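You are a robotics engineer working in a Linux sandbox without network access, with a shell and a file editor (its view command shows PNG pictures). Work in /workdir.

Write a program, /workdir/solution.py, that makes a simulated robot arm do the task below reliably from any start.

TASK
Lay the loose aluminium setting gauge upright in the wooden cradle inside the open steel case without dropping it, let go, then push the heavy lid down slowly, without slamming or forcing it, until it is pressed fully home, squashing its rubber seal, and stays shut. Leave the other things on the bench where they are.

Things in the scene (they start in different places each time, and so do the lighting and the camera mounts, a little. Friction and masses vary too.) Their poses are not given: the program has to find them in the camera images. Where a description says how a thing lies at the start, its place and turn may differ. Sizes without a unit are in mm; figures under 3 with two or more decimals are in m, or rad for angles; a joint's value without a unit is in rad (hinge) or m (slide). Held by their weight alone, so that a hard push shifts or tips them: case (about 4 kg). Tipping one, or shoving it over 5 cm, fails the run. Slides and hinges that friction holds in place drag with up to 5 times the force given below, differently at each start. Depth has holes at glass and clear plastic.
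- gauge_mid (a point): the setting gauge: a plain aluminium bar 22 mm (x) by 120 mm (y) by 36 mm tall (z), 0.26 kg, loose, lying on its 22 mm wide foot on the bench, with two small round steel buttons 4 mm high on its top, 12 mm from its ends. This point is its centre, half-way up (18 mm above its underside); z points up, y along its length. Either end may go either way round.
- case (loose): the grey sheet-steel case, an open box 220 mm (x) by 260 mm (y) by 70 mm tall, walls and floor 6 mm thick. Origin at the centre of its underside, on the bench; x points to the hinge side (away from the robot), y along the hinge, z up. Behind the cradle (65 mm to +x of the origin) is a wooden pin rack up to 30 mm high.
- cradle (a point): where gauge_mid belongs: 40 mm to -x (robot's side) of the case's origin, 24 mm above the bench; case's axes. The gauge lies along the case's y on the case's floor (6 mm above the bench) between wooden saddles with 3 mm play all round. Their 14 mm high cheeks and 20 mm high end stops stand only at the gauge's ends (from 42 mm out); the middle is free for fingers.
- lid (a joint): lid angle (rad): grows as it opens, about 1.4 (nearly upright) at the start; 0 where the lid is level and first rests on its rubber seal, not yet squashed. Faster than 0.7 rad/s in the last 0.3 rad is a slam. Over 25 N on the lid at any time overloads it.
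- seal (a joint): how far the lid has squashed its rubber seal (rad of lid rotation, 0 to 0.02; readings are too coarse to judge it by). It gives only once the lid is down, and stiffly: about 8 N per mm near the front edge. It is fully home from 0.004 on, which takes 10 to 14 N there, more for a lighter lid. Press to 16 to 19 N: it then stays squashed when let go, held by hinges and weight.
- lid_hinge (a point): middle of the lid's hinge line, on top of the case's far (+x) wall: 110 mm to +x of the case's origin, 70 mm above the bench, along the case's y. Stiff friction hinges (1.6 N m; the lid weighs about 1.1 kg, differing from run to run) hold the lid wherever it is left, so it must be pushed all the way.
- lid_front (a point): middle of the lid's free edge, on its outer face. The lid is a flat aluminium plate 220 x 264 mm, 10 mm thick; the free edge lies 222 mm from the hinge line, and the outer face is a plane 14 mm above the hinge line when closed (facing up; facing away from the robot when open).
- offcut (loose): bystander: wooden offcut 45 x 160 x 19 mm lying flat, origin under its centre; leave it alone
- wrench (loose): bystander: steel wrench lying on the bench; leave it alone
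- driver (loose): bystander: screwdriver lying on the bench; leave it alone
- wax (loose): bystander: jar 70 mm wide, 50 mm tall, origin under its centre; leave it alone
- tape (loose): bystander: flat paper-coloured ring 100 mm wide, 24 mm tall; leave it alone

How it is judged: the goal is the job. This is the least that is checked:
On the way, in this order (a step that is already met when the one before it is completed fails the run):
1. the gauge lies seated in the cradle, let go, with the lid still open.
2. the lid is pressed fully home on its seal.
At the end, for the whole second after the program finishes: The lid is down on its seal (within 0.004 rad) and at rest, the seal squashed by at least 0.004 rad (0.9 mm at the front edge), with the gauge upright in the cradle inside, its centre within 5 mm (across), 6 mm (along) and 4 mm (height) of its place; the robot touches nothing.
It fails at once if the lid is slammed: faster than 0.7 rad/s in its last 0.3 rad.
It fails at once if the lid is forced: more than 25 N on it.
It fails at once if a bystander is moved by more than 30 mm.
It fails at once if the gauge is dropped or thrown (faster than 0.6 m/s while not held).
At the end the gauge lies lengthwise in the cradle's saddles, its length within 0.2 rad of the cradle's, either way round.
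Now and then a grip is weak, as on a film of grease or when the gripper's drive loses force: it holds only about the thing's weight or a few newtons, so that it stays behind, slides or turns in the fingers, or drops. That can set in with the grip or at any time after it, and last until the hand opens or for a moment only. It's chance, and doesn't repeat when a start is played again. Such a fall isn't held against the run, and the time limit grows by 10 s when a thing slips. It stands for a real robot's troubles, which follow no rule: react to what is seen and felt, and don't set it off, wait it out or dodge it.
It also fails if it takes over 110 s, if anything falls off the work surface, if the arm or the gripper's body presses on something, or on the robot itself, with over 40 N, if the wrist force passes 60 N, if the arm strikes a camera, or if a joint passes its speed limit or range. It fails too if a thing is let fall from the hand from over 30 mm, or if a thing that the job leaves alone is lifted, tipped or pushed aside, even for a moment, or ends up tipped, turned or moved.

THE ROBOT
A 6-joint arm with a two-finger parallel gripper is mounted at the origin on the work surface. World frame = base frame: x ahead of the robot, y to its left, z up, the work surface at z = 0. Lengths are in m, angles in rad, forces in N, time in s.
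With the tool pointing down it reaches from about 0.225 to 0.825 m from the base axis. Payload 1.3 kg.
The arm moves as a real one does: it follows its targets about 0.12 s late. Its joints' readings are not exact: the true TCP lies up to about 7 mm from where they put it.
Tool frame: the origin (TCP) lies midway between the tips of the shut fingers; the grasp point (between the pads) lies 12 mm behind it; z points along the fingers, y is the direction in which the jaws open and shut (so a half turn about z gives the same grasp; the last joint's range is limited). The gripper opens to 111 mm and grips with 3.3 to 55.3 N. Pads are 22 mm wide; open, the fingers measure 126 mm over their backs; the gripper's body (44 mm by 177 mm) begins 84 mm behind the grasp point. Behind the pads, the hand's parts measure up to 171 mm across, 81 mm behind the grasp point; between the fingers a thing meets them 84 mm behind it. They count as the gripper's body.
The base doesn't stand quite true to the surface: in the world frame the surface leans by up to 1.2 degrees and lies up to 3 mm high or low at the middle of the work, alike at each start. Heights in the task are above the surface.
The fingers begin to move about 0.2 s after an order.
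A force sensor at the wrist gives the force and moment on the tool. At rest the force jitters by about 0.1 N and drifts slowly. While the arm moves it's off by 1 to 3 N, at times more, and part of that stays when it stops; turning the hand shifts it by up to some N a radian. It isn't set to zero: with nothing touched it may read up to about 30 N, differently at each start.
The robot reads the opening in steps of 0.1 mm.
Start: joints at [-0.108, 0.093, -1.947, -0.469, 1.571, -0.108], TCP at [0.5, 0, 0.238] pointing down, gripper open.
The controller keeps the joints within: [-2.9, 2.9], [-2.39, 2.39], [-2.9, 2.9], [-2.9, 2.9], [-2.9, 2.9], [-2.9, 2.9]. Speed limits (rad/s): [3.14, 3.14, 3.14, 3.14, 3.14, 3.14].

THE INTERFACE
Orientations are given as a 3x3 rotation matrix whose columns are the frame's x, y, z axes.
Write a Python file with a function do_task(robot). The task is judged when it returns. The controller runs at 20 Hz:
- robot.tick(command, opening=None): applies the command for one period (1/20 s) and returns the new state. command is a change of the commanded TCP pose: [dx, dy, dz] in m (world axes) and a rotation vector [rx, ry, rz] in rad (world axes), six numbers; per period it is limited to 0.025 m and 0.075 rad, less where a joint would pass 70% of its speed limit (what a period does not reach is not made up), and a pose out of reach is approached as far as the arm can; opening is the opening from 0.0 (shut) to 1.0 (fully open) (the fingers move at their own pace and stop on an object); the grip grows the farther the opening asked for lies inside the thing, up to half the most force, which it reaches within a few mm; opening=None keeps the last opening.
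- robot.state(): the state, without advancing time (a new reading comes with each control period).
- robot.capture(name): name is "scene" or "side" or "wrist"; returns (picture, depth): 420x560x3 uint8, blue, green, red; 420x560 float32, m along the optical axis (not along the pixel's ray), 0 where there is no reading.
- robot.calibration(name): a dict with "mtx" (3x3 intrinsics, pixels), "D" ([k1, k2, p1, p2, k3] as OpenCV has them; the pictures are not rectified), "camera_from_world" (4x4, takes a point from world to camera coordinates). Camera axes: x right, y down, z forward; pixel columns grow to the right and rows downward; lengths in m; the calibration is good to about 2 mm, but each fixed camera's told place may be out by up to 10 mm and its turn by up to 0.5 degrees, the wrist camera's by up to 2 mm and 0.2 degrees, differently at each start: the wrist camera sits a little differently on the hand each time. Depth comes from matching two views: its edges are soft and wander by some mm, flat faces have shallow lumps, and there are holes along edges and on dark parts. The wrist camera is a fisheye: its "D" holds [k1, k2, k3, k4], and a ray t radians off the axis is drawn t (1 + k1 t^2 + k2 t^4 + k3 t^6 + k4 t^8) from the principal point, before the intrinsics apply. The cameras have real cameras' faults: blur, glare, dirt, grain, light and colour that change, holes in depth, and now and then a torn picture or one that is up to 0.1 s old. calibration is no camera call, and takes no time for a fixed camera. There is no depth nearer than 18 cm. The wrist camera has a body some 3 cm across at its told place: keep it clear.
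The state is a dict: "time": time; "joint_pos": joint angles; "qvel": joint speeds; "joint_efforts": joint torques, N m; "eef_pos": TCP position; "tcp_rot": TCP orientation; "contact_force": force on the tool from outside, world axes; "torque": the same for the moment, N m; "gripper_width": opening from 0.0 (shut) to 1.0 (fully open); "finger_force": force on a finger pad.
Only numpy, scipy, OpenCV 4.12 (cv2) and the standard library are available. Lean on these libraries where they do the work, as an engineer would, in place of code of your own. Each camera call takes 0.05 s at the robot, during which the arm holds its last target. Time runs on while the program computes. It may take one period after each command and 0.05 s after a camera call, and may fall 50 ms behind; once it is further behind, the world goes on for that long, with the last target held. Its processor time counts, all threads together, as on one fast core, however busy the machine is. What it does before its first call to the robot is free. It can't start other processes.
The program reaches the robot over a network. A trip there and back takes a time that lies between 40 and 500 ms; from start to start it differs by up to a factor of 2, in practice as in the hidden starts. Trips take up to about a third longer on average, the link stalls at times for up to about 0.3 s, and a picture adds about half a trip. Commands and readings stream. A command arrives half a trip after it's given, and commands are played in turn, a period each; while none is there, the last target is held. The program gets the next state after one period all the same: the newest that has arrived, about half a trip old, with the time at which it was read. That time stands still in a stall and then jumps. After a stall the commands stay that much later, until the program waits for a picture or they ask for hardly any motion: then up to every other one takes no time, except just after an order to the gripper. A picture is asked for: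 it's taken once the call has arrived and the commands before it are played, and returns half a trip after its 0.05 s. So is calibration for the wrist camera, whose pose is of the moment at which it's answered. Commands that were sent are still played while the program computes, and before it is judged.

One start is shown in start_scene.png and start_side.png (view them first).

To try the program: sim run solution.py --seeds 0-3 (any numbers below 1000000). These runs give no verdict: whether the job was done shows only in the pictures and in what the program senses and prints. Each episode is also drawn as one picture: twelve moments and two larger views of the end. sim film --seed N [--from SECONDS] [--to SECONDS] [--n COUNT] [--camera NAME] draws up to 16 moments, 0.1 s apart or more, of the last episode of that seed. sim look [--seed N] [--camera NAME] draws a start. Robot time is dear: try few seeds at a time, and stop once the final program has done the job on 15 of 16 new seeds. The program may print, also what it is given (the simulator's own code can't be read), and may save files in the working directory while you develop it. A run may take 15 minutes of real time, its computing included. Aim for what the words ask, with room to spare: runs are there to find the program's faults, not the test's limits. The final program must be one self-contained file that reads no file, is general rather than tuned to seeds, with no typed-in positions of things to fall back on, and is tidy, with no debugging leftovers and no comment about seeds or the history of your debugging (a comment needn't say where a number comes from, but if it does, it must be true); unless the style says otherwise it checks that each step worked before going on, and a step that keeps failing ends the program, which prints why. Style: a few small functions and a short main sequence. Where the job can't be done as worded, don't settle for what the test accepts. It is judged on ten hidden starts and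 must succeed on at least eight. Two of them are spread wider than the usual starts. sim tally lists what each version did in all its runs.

View /workdir/start_scene.png

View /workdir/start_side.png

```bash
cd /workdir; ls -la; sim --help; sim run --help; sim look --help; nproc; python3 -c "import cv2,scipy;print(cv2.__version__)"; python3 -c "import matplotlib"
```

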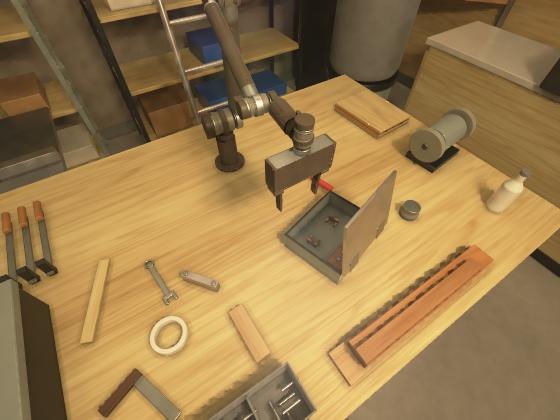

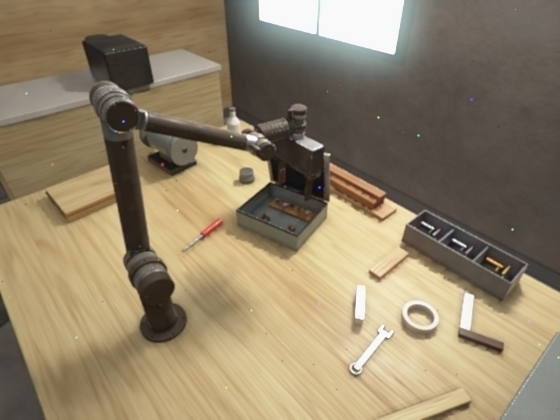

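```text
total 580
drwxr-xr-x  3 agent agent   4096 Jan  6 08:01 .
drwxr-xr-x 23 root  root    4096 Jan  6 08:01 ..
drwxr-xr-x  2 agent agent   4096 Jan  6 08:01 pics
-rw-r--r--  1 agent agent 299276 Jan  1  1970 start_scene.png
-rw-r--r--  1 agent agent 278204 Jan  1  1970 start_side.png
usage: sim [-h] {run,look,film,tally} ...

positional arguments:
  {run,look,film,tally}

options:
  -h, --help            show this help message and exit
usage: sim run [-h] [--seeds SEEDS] [--film] program

positional arguments:
  program

options:
  -h, --help     show this help message and exit
  --seeds SEEDS
  --film
usage: sim look [-h] [--seed SEED] [--camera CAMERA]

options:
  -h, --help       show this help message and exit
  --seed SEED
  --camera CAMERA
4
4.12.0
Traceback (most recent call last):
  File "<string>", line 1, in <module>
    import matplotlib
ModuleNotFoundError: No module named 'matplotlib'
```

```bash
cd /workdir; cat > cap.py <<'E'
import numpy as np, pickle, time, os
def do_task(robot):
    s=robot.state(); print(s)
    out={'s':s}
    for n in ['scene','side','wrist']:
        out[n]=robot.capture(n)+(robot.calibration(n),)
        print(n,out[n][2],robot.state()['time'])
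    pickle.dump(out,open('cap_%d.pkl'%(int(abs(out['scene'][2]['camera_from_world'][0,3])*1e5)),'wb'))
E
sim run cap.py --seeds 0-3; ls . pics; for s in 4 5 6 7 8 9 10 11 12; do sim look --seed $s --camera scene; done
```

```text
seed 0: ran (2.56 s)
  peaks (forces smoothed over 0.04 s; joint_speed as a share of its limit): {'wrist_N': 1.92, 'joint_speed': 0.02}
  printed:
    {'time': 0.0, 'joint_pos': array([-0.10331316,  0.10389726, -1.95380728, -0.45952269,  1.57603921,
           -0.10764659]), 'qvel': array([ 0.00080837, -0.03881169,  0.04900186, -0.06233281,  0.00199046,
            0.00010508]), 'joint_efforts': array([-1.45590524e-01, -1.05164415e+01,  8.11363644e+00, -1.82886714e+00,
           -1.02872752e-02,  1.92974818e-03]), 'eef_pos': array([0.49573365, 0.00376896, 0.22850078]), 'tcp_rot': array([[ 0.999635  ,  0.00415278, -0.02669502],
           [ 0.0043688 , -0.99995815,  0.00803876],
           [-0.02666052, -0.00815246, -0.9996113 ]]), 'contact_force': array([ 2.54053712,  4.67834068, -7.8231706 ]), 'torque': array([ 0.08532748, -0.07789815, -0.01739016]), 'finger_force': 0.0, 'gripper_width': 1.0003239740820733}
    scene {'mtx': array([[288.98333333,   0.        , 279.5       ],
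           [  0.        , 288.98333333, 209.5       ],
           [  0.        ,   0.        ,   1.        ]]), 'D': array([-0.0033,  0.0014,  0.    ,  0.    ,  0.    ]), 'camera_from_world': array([[ 0.57481495,  0.81826083,  0.00608234, -0.22327603],
           [ 0.61441263, -0.42668178, -0.66365637, -0.15507041],
           [-0.54044879,  0.38521667, -0.74801285,  1.2845912 ],
           [ 0.        ,  0.        ,  0.        ,  1.        ]])} 0.2667
    side {'mtx': array([[381.52333333,   0.        , 279.5       ],
           [  0.        , 381.52333333, 209.5       ],
           [  0.        ,   0.        ,   1.        ]]), 'D': array([-0.05,  0.06,  0.  ,  0.  ,  0.  ]), 'camera_from_world': array([[ 0.72028691, -0.6927816 , -0.03521976, -0.32515941],
           [-0.4502377 , -0.42828201, -0.78349253,  0.32299261],
           [ 0.52770521,  0.58019667, -0.62040231,  1.07355849],
           [ 0.        ,  0.        ,  0.        ,  1.        ]])} 0.6
    wrist {'mtx': array([[366.8875,   0.    , 279.5   ],
           [  0.    , 366.625 , 209.5   ],
           [  0.    ,   0.    ,   1.    ]]), 'D': array([-0.012,  0.   ,  0.   ,  0.   ]), 'camera_from_world': array([[ 0.00481799, -0.99994342, -0.00948406,  0.02045926],
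           [-0.95273253, -0.00747116,  0.30371846,  0.43347046],
           [-0.30377213,  0.00757246, -0.95271462,  0.54942898],
           [ 0.        ,  0.        ,  0.        ,  1.        ]])} 1.1583
seed 1: ran (2.06 s)
  peaks (forces smoothed over 0.04 s; joint_speed as a share of its limit): {'wrist_N': 1.92, 'joint_speed': 0.02}
  printed:
    {'time': 0.0, 'joint_pos': array([-0.10329509,  0.10391382, -1.95383248, -0.45954068,  1.57604431,
           -0.10759878]), 'qvel': array([ 0.00025184, -0.03841937,  0.04912056, -0.06203136,  0.0035391 ,
            0.00080729]), 'joint_efforts': array([-1.44546881e-01, -1.05227524e+01,  8.11601839e+00, -1.82815242e+00,
           -4.96910600e-03,  4.48638651e-03]), 'eef_pos': array([0.49572848, 0.0037796 , 0.22848402]), 'tcp_rot': array([[ 0.9996345 ,  0.00412274, -0.02671829],
           [ 0.00433912, -0.99995822,  0.00804581],
           [-0.026684  , -0.00815881, -0.99961062]]), 'contact_force': array([ 0.64016436, -4.60585549, -2.0212457 ]), 'torque': array([-0.0030725 ,  0.0375366 , -0.06435227]), 'finger_force': 0.0, 'gripper_width': 1.0003239740820733}
    scene {'mtx': array([[288.98333333,   0.        , 279.5       ],
           [  0.        , 288.98333333, 209.5       ],
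           [  0.        ,   0.        ,   1.        ]]), 'D': array([-0.0033,  0.0014,  0.    ,  0.    ,  0.    ]), 'camera_from_world': array([[ 0.59548621,  0.80330582, -0.00979433, -0.24348925],
           [ 0.62295678, -0.46942395, -0.62575235, -0.19432753],
           [-0.5072682 ,  0.36652545, -0.7799603 ,  1.25703   ],
           [ 0.        ,  0.        ,  0.        ,  1.        ]])} 0.15
    side {'mtx': array([[381.52333333,   0.        , 279.5       ],
           [  0.        , 381.52333333, 209.5       ],
           [  0.        ,   0.        ,   1.        ]]), 'D': array([-0.05,  0.06,  0.  ,  0.  ,  0.  ]), 'camera_from_world': array([[ 0.74331914, -0.66839639, -0.02688737, -0.32546111],
           [-0.42920649, -0.44571683, -0.78556877,  0.31906429],
           [ 0.51308717,  0.59546854, -0.61818992,  1.07044646],
           [ 0.        ,  0.        ,  0.        ,  1.        ]])} 0.375
    wrist {'mtx': array([[366.8875,   0.    , 279.5   ],
           [  0.    , 366.625 , 209.5   ],
           [  0.    ,   0.    ,   1.    ]]), 'D': array([-0.012,  0.   ,  0.   ,  0.   ]), 'camera_from_world': array([[ 0.00477273, -0.99994154, -0.00970253,  0.02055901],
           [-0.95214853, -0.00750933,  0.30554344,  0.43256707],
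           [-0.30559844,  0.00777997, -0.9521287 ,  0.54945305],
           [ 0.        ,  0.        ,  0.        ,  1.        ]])} 0.7
seed 2: ran (2.11 s)
  peaks (forces smoothed over 0.04 s; joint_speed as a share of its limit): {'wrist_N': 1.92, 'joint_speed': 0.02}
  printed:
    {'time': 0.0, 'joint_pos': array([-0.10327076,  0.10391444, -1.95382086, -0.45952437,  1.57602465,
           -0.10758428]), 'qvel': array([ 0.00015148, -0.03892184,  0.05031957, -0.0617075 ,  0.00314915,
           -0.00048668]), 'joint_efforts': array([-1.45573235e-01, -1.05269947e+01,  8.11344836e+00, -1.82896308e+00,
           -9.85058213e-03, -3.46203947e-03]), 'eef_pos': array([0.49572871, 0.0037872 , 0.22848644]), 'tcp_rot': array([[ 0.99963426,  0.00413305, -0.02672578],
           [ 0.00434897, -0.99995833,  0.00802615],
           [-0.0266915 , -0.00813944, -0.99961058]]), 'contact_force': array([-0.19177834, -1.63519739, -6.75244997]), 'torque': array([ 0.11625416, -0.00739934,  0.00051466]), 'finger_force': 0.0, 'gripper_width': 1.0003239740820733}
    scene {'mtx': array([[288.98333333,   0.        , 279.5       ],
           [  0.        , 288.98333333, 209.5       ],
           [  0.        ,   0.        ,   1.        ]]), 'D': array([-0.0033,  0.0014,  0.    ,  0.    ,  0.    ]), 'camera_from_world': array([[ 0.59279182,  0.80524087,  0.01360182, -0.25771849],
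           [ 0.61517847, -0.44184495, -0.65293835, -0.14547912],
           [-0.51976275,  0.39542406, -0.75728891,  1.24420788],
           [ 0.        ,  0.        ,  0.        ,  1.        ]])} 0.1667
    side {'mtx': array([[381.52333333,   0.        , 279.5       ],
           [  0.        , 381.52333333, 209.5       ],
           [  0.        ,   0.        ,   1.        ]]), 'D': array([-0.05,  0.06,  0.  ,  0.  ,  0.  ]), 'camera_from_world': array([[ 7.43159882e-01, -6.69113870e-01, -1.39472944e-04,
            -3.31080944e-01],
           [-4.02860176e-01, -4.47275361e-01, -7.98528916e-01,
             3.41917085e-01],
           [ 5.34244390e-01,  5.93490843e-01, -6.01956436e-01,
             1.06299401e+00],
           [ 0.00000000e+00,  0.00000000e+00,  0.00000000e+00,
             1.00000000e+00]])} 0.4
    wrist {'mtx': array([[366.8875,   0.    , 279.5   ],
           [  0.    , 366.625 , 209.5   ],
           [  0.    ,   0.    ,   1.    ]]), 'D': array([-0.012,  0.   ,  0.   ,  0.   ]), 'camera_from_world': array([[ 0.0048449 , -0.99994415, -0.00939318,  0.02041677],
           [-0.95306151, -0.00746107,  0.30268479,  0.43398201],
           [-0.30273797,  0.0074858 , -0.95304443,  0.54941114],
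           [ 0.        ,  0.        ,  0.        ,  1.        ]])} 0.75
seed 3: ran (2.3 s)
  peaks (forces smoothed over 0.04 s; joint_speed as a share of its limit): {'wrist_N': 1.92, 'joint_speed': 0.02}
  printed:
    {'time': 0.0, 'joint_pos': array([-0.10328829,  0.10391119, -1.95383891, -0.45952643,  1.57606864,
           -0.10760831]), 'qvel': array([ 1.89416350e-05, -3.81591351e-02,  4.98958664e-02, -6.15472958e-02,
            2.50251635e-03, -2.97692037e-04]), 'joint_efforts': array([-1.49601269e-01, -1.05341221e+01,  8.11236413e+00, -1.82356375e+00,
           -7.57954027e-03, -6.85481373e-04]), 'eef_pos': array([0.49572325, 0.00378898, 0.22848028]), 'tcp_rot': array([[ 0.99963402,  0.00413826, -0.02673377],
           [ 0.00435547, -0.99995794,  0.00807169],
           [-0.02669925, -0.00818517, -0.99961   ]]), 'contact_force': array([2.25254751, 0.09181727, 0.40738981]), 'torque': array([-0.01050846, -0.03086606,  0.01279766]), 'finger_force': 0.0, 'gripper_width': 1.0003239740820733}
    scene {'mtx': array([[288.98333333,   0.        , 279.5       ],
           [  0.        , 288.98333333, 209.5       ],
           [  0.        ,   0.        ,   1.        ]]), 'D': array([-0.0033,  0.0014,  0.    ,  0.    ,  0.    ]), 'camera_from_world': array([[ 0.56684487,  0.82382002, -0.0027316 , -0.225225  ],
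           [ 0.62449199, -0.43185131, -0.65077969, -0.16282166],
           [-0.53730498,  0.36718527, -0.7592617 ,  1.26173433],
           [ 0.        ,  0.        ,  0.        ,  1.        ]])} 0.2
    side {'mtx': array([[381.52333333,   0.        , 279.5       ],
           [  0.        , 381.52333333, 209.5       ],
           [  0.        ,   0.        ,   1.        ]]), 'D': array([-0.05,  0.06,  0.  ,  0.  ,  0.  ]), 'camera_from_world': array([[ 0.75553548, -0.65509114, -0.00466188, -0.32316494],
           [-0.41099924, -0.46845175, -0.78206942,  0.31010363],
           [ 0.51014289,  0.59279722, -0.62317388,  1.06101472],
           [ 0.        ,  0.        ,  0.        ,  1.        ]])} 0.4833
    wrist {'mtx': array([[366.8875,   0.    , 279.5   ],
           [  0.    , 366.625 , 209.5   ],
           [  0.    ,   0.    ,   1.    ]]), 'D': array([-0.012,  0.   ,  0.   ,  0.   ]), 'camera_from_world': array([[ 0.0047937 , -0.99994266, -0.00957568,  0.02050199],
           [-0.95245796, -0.00748277,  0.30457815,  0.43303898],
           [-0.30463234,  0.00766038, -0.95243922,  0.54944249],
           [ 0.        ,  0.        ,  0.        ,  1.        ]])} 0.925
4 run
.:
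cap.py
cap_22327.pkl
cap_22522.pkl
cap_24348.pkl
cap_25771.pkl
pics
start_scene.png
start_side.png

pics:
picture: /workdir/pics/look_1.png
picture: /workdir/pics/look_2.png
picture: /workdir/pics/look_3.png
picture: /workdir/pics/look_4.png
picture: /workdir/pics/look_5.png
picture: /workdir/pics/look_6.png
picture: /workdir/pics/look_7.png
picture: /workdir/pics/look_8.png
picture: /workdir/pics/look_9.png
```

```bash
cd /workdir; python3 -c "
import cv2,numpy as np,pickle,glob
ims=[cv2.resize(cv2.imread(f'pics/look_{i}.png'),(560,420)) for i in range(1,10)]
cv2.imwrite('m.png',np.vstack([np.hstack(ims[i:i+3]) for i in (0,3,6)]))
rows=[]
for f in sorted(glob.glob('cap_*.pkl')):
    o=pickle.load(open(f,'rb'))
    rows.append(np.hstack([o[n][0] for n in ['scene','side','wrist']]))
cv2.imwrite('m2.png',np.vstack(rows))
o=pickle.load(open('cap_22327.pkl','rb'))
def c(d,a,b):
    x=cv2.applyColorMap((np.clip((d-a)/(b-a),0,1)*255).astype('uint8'),cv2.COLORMAP_TURBO);x[d==0]=0;return x
cv2.imwrite('m3.png',np.hstack([c(o['scene'][1],.6,1.6),c(o['side'][1],.6,1.6),c(o['wrist'][1],.15,.5)]))
"
```

View /workdir/m.png

View /workdir/m2.png

View /workdir/m3.png

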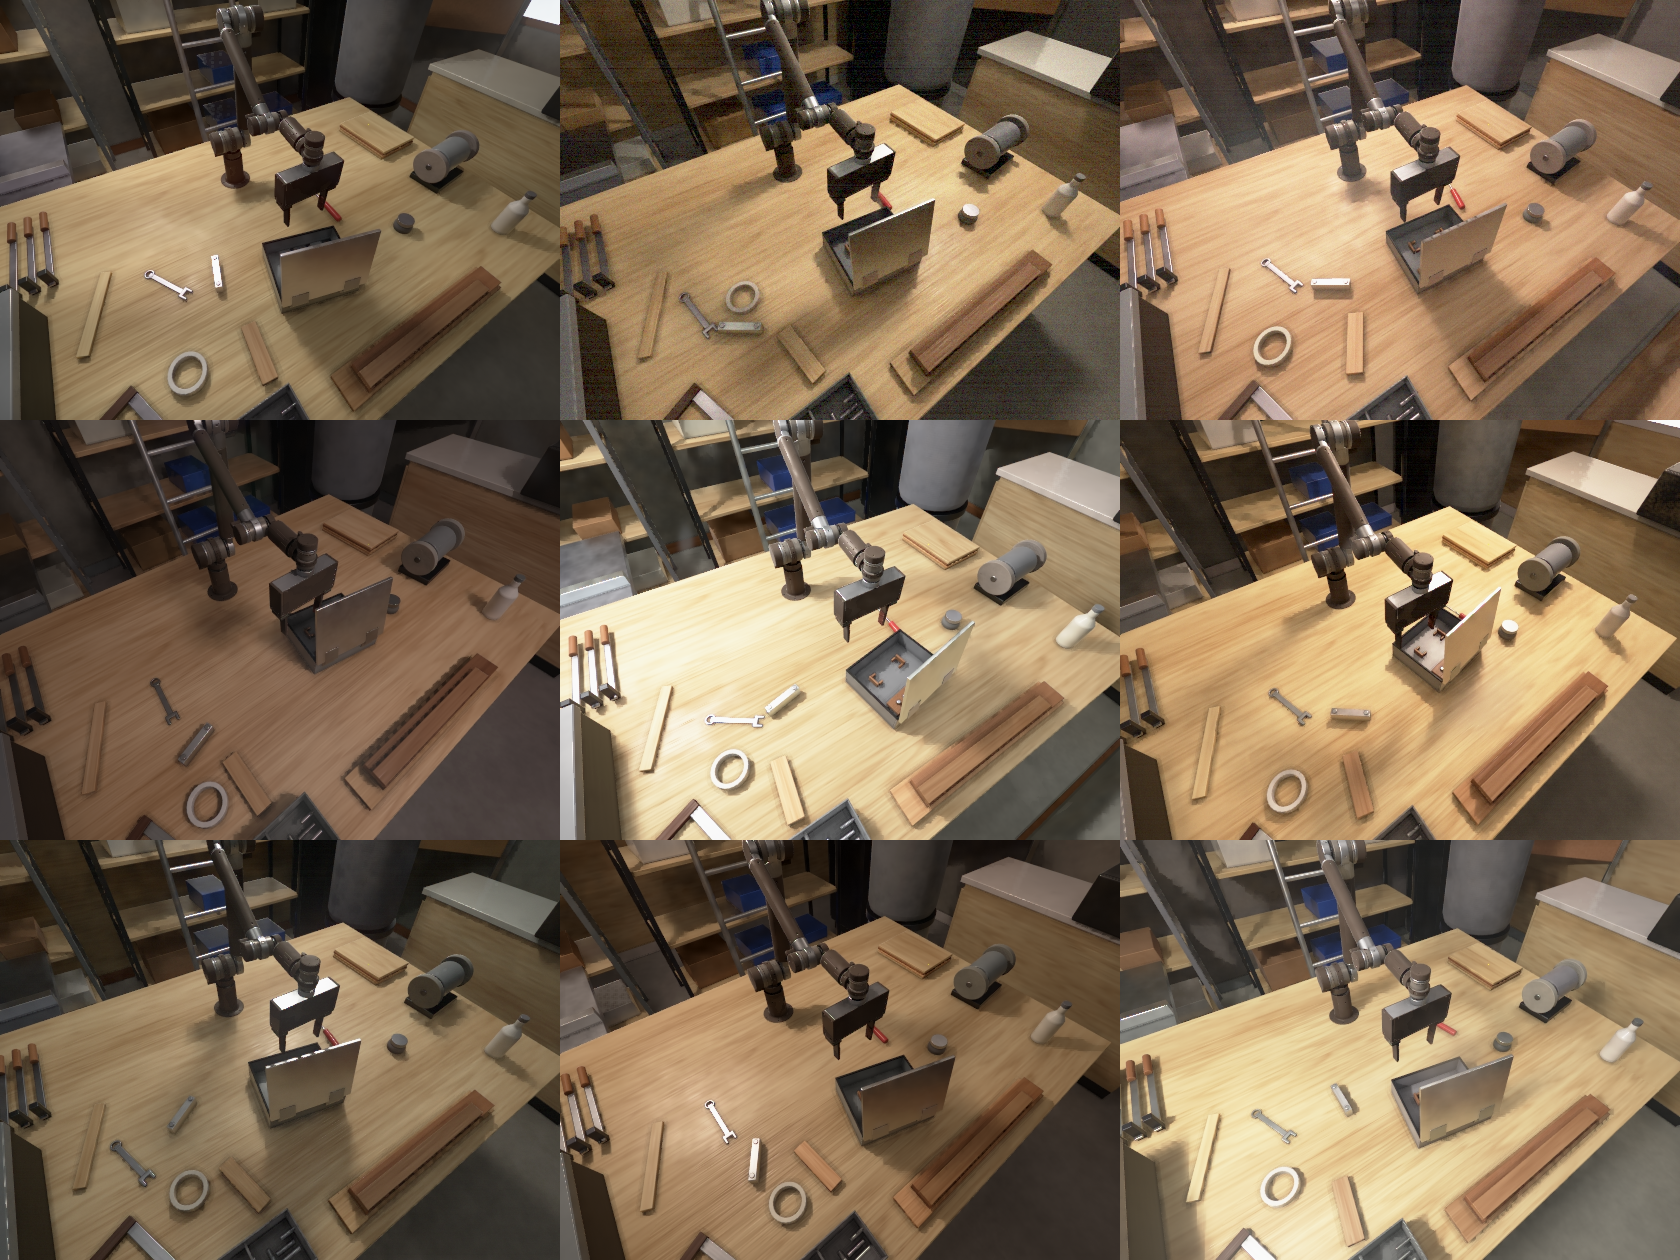

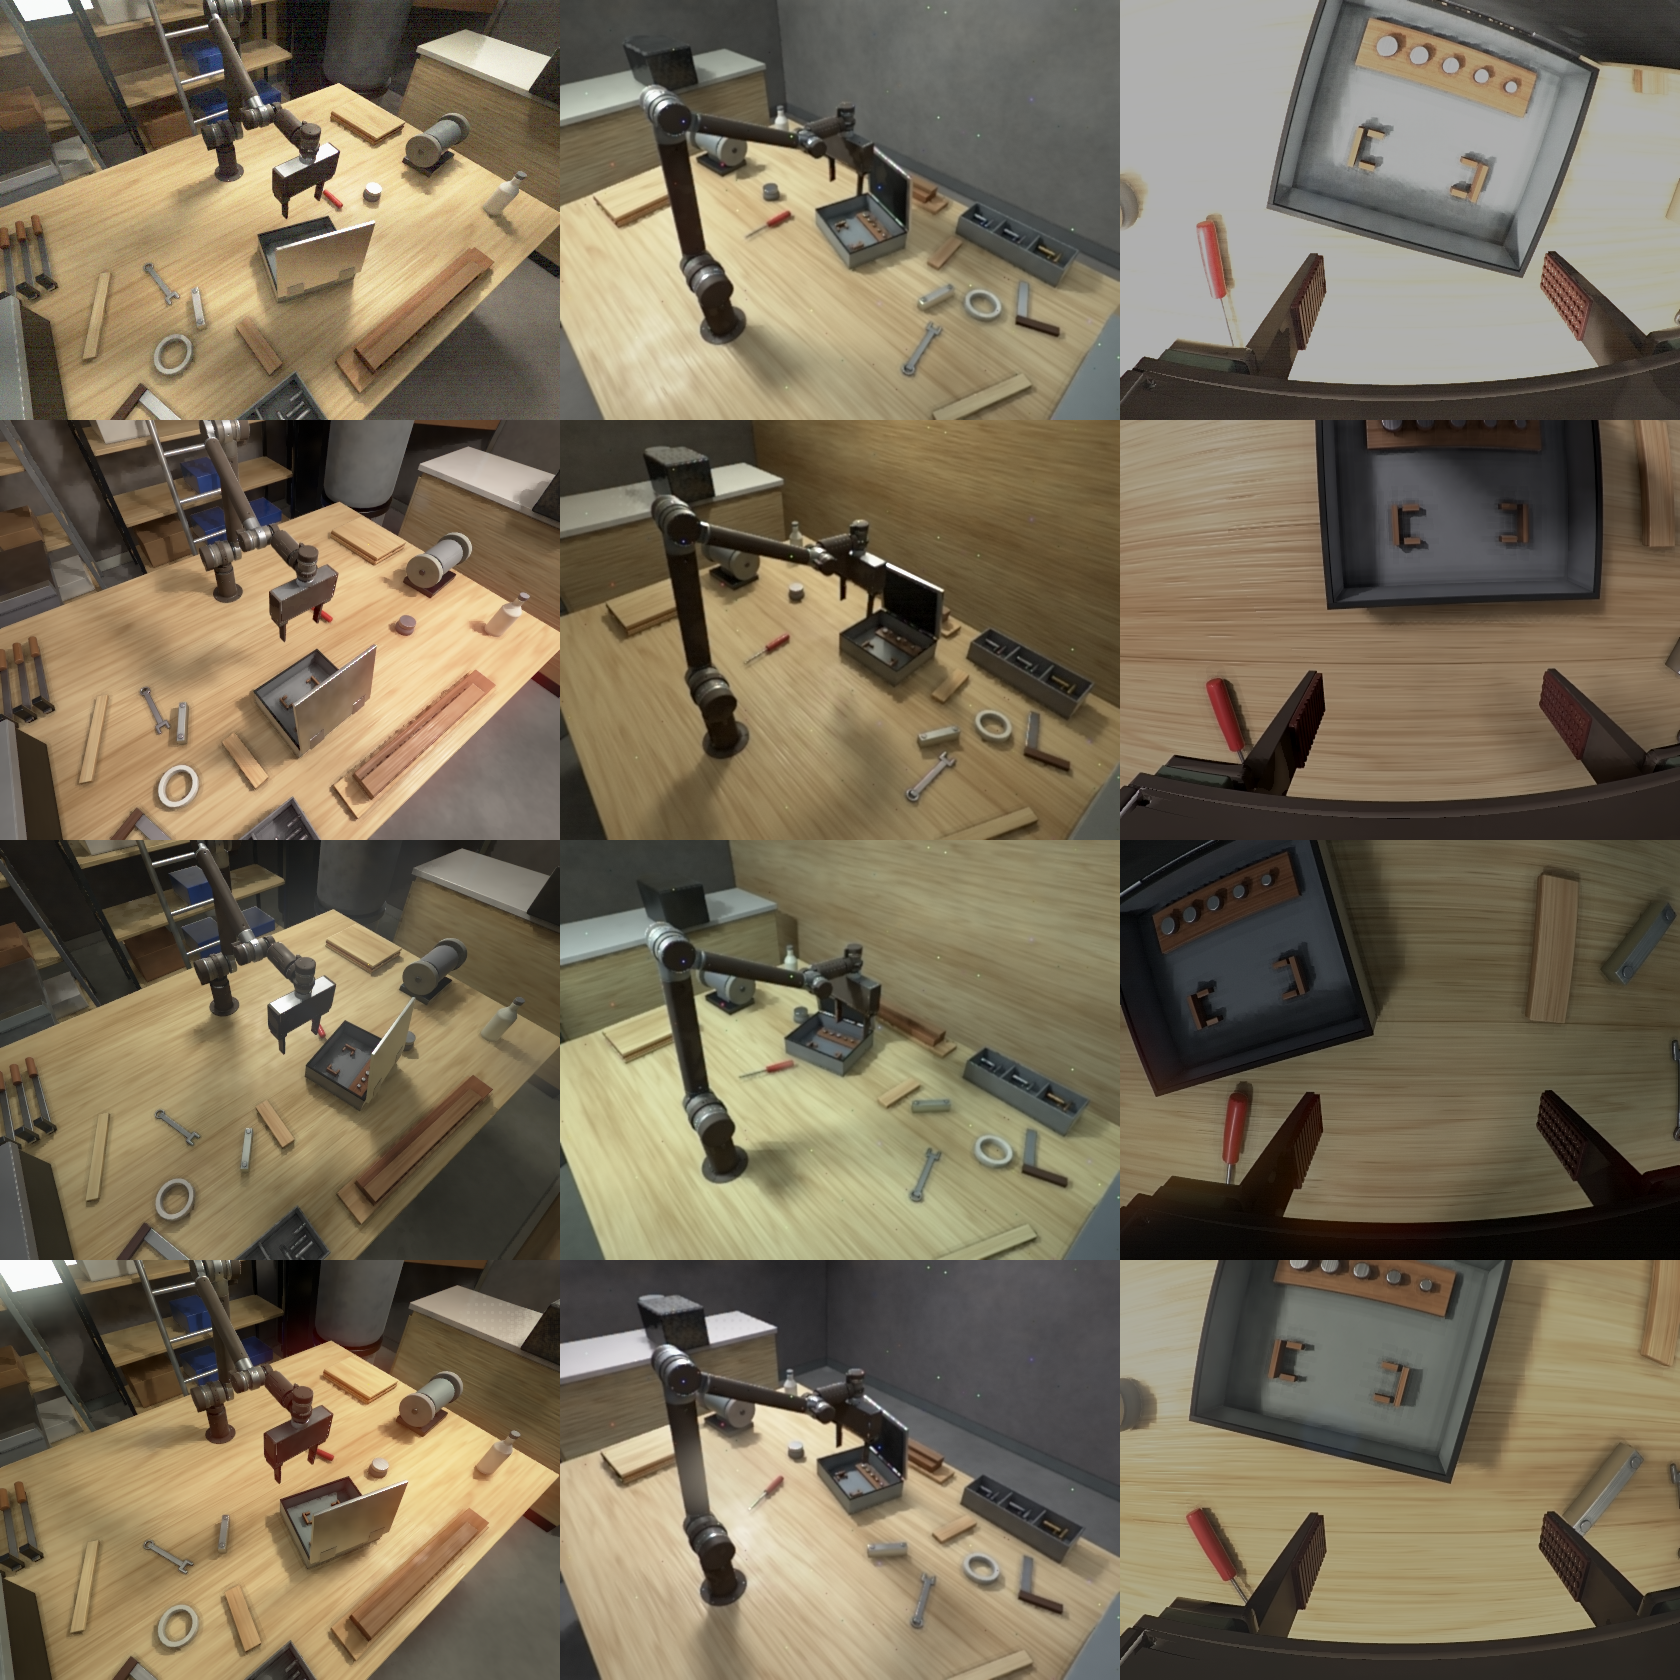

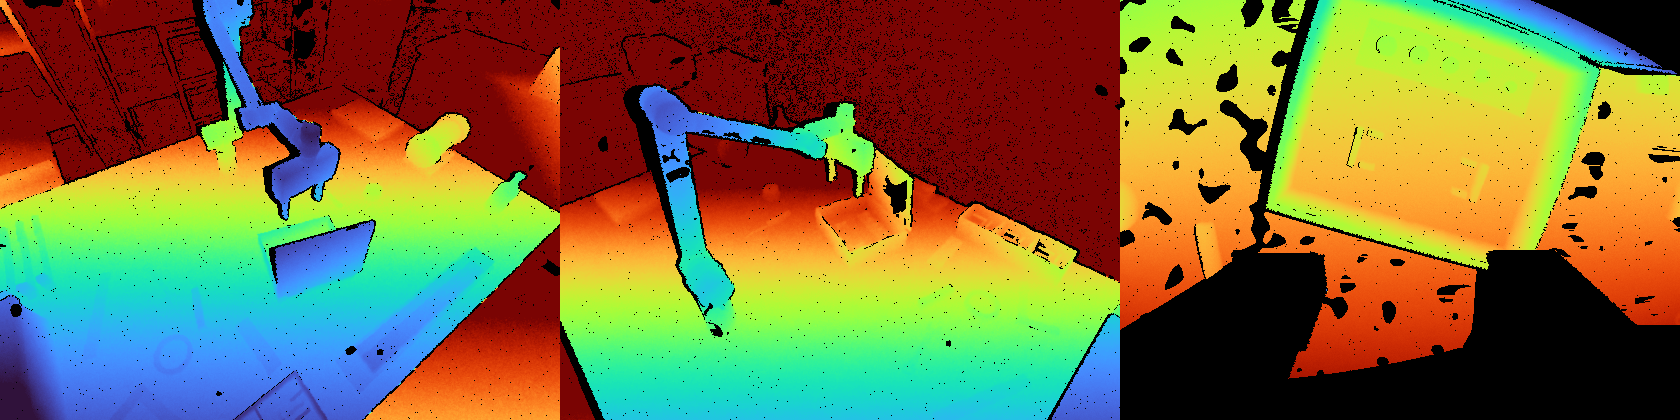

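```bash
cd /workdir; cat > u.py <<'E'
import cv2,numpy as np,pickle,glob
np.set_printoptions(precision=4,suppress=True,linewidth=150)
def rays(cal):
    uv=np.stack(np.meshgrid(np.arange(560.),np.arange(420.)),-1).reshape(-1,1,2)
    f=cv2.fisheye.undistortPoints if len(cal['D'])==4 else cv2.undistortPoints
    xy=f(uv,cal['mtx'],cal['D']).reshape(420,560,2)
    return np.dstack([xy,np.ones((420,560))])
def cloud(d,cal):
    T=np.linalg.inv(cal['camera_from_world'])
    return (rays(cal)*d[...,None])@T[:3,:3].T+T[:3,3]
def plane(P):
    P=P[(abs(P[:,2])<.03)&(np.hypot(P[:,0]-.5,P[:,1]+.1)<.45)]
    A=np.c_[P[:,0]-.5,P[:,1],np.ones(len(P))];m=np.ones(len(P),bool)
    for t in(.012,.006,.004,.003,.003):
        c=np.linalg.lstsq(A[m],P[m,2],rcond=None)[0];m=abs(A@c-P[:,2])<t
    return c,(A@c-P[:,2])[m].std()
def col(d,a,b):
    x=cv2.applyColorMap((np.clip((np.nan_to_num(d)-a)/(b-a),0,1)*255).astype('uint8'),cv2.COLORMAP_TURBO);x[np.isnan(d)]=0;return x
E
python3 -c "
from u import *
rows=[]
for f in sorted(glob.glob('cap_*.pkl')):
    o=pickle.load(open(f,'rb'));r=[]
    for n in ['scene','side','wrist']:
        im,d,cal=o[n];P=cloud(d,cal);c,s=plane(P[d>0]);print(f,n,c,s,np.linalg.inv(cal['camera_from_world'])[:3,3])
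        h=P[...,2]-(P[...,0]-.5)*c[0]-P[...,1]*c[1]-c[2];h[d==0]=np.nan
        r.append(col(h,-.01,.08))
    rows.append(np.hstack(r))
cv2.imwrite('m.png',np.vstack(rows))
"
```

View /workdir/m.png

```text
cap_22327.pkl scene [-0.0199  0.0184  0.0091] 0.001608666224268406 [ 0.9179 -0.3783  0.8593]
cap_22327.pkl side [-0.023   0.0155 -0.0101] 0.0015909807067452557 [-0.1869 -0.7098  0.9076]
cap_22327.pkl wrist [0.008  0.0149 0.0076] 0.0014219714883740421 [0.5798 0.0195 0.392 ]
cap_22522.pkl scene [-0.015   0.0093 -0.004 ] 0.0016114612680220713 [ 0.9073 -0.3481  0.8514]
cap_22522.pkl side [-0.0134  0.005  -0.0056] 0.0015804802916827114 [-0.1697 -0.6954  0.9022]
cap_22522.pkl wrist [0.0048 0.013  0.006 ] 0.001277067137570151 [0.5797 0.0195 0.3916]
cap_24348.pkl scene [-0.0147  0.0162 -0.0061] 0.001608432355717149 [ 0.9037 -0.3564  0.8564]
cap_24348.pkl side [-0.0194  0.0121 -0.007 ] 0.0015905726500074335 [-0.1704 -0.7127  0.9036]
cap_24348.pkl wrist [-0.0042  0.022   0.0039] 0.0013184672938823835 [0.5797 0.0195 0.3912]
cap_25771.pkl scene [-0.0186  0.0196 -0.0021] 0.0016029829104403507 [ 0.889  -0.3487  0.8507]
cap_25771.pkl side [-0.009   0.0153  0.0074] 0.0015804275377415777 [-0.1841 -0.6995  0.9129]
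cap_25771.pkl wrist [0.0083 0.0167 0.0057] 0.00137134891042578 [0.5798 0.0195 0.3924]
```

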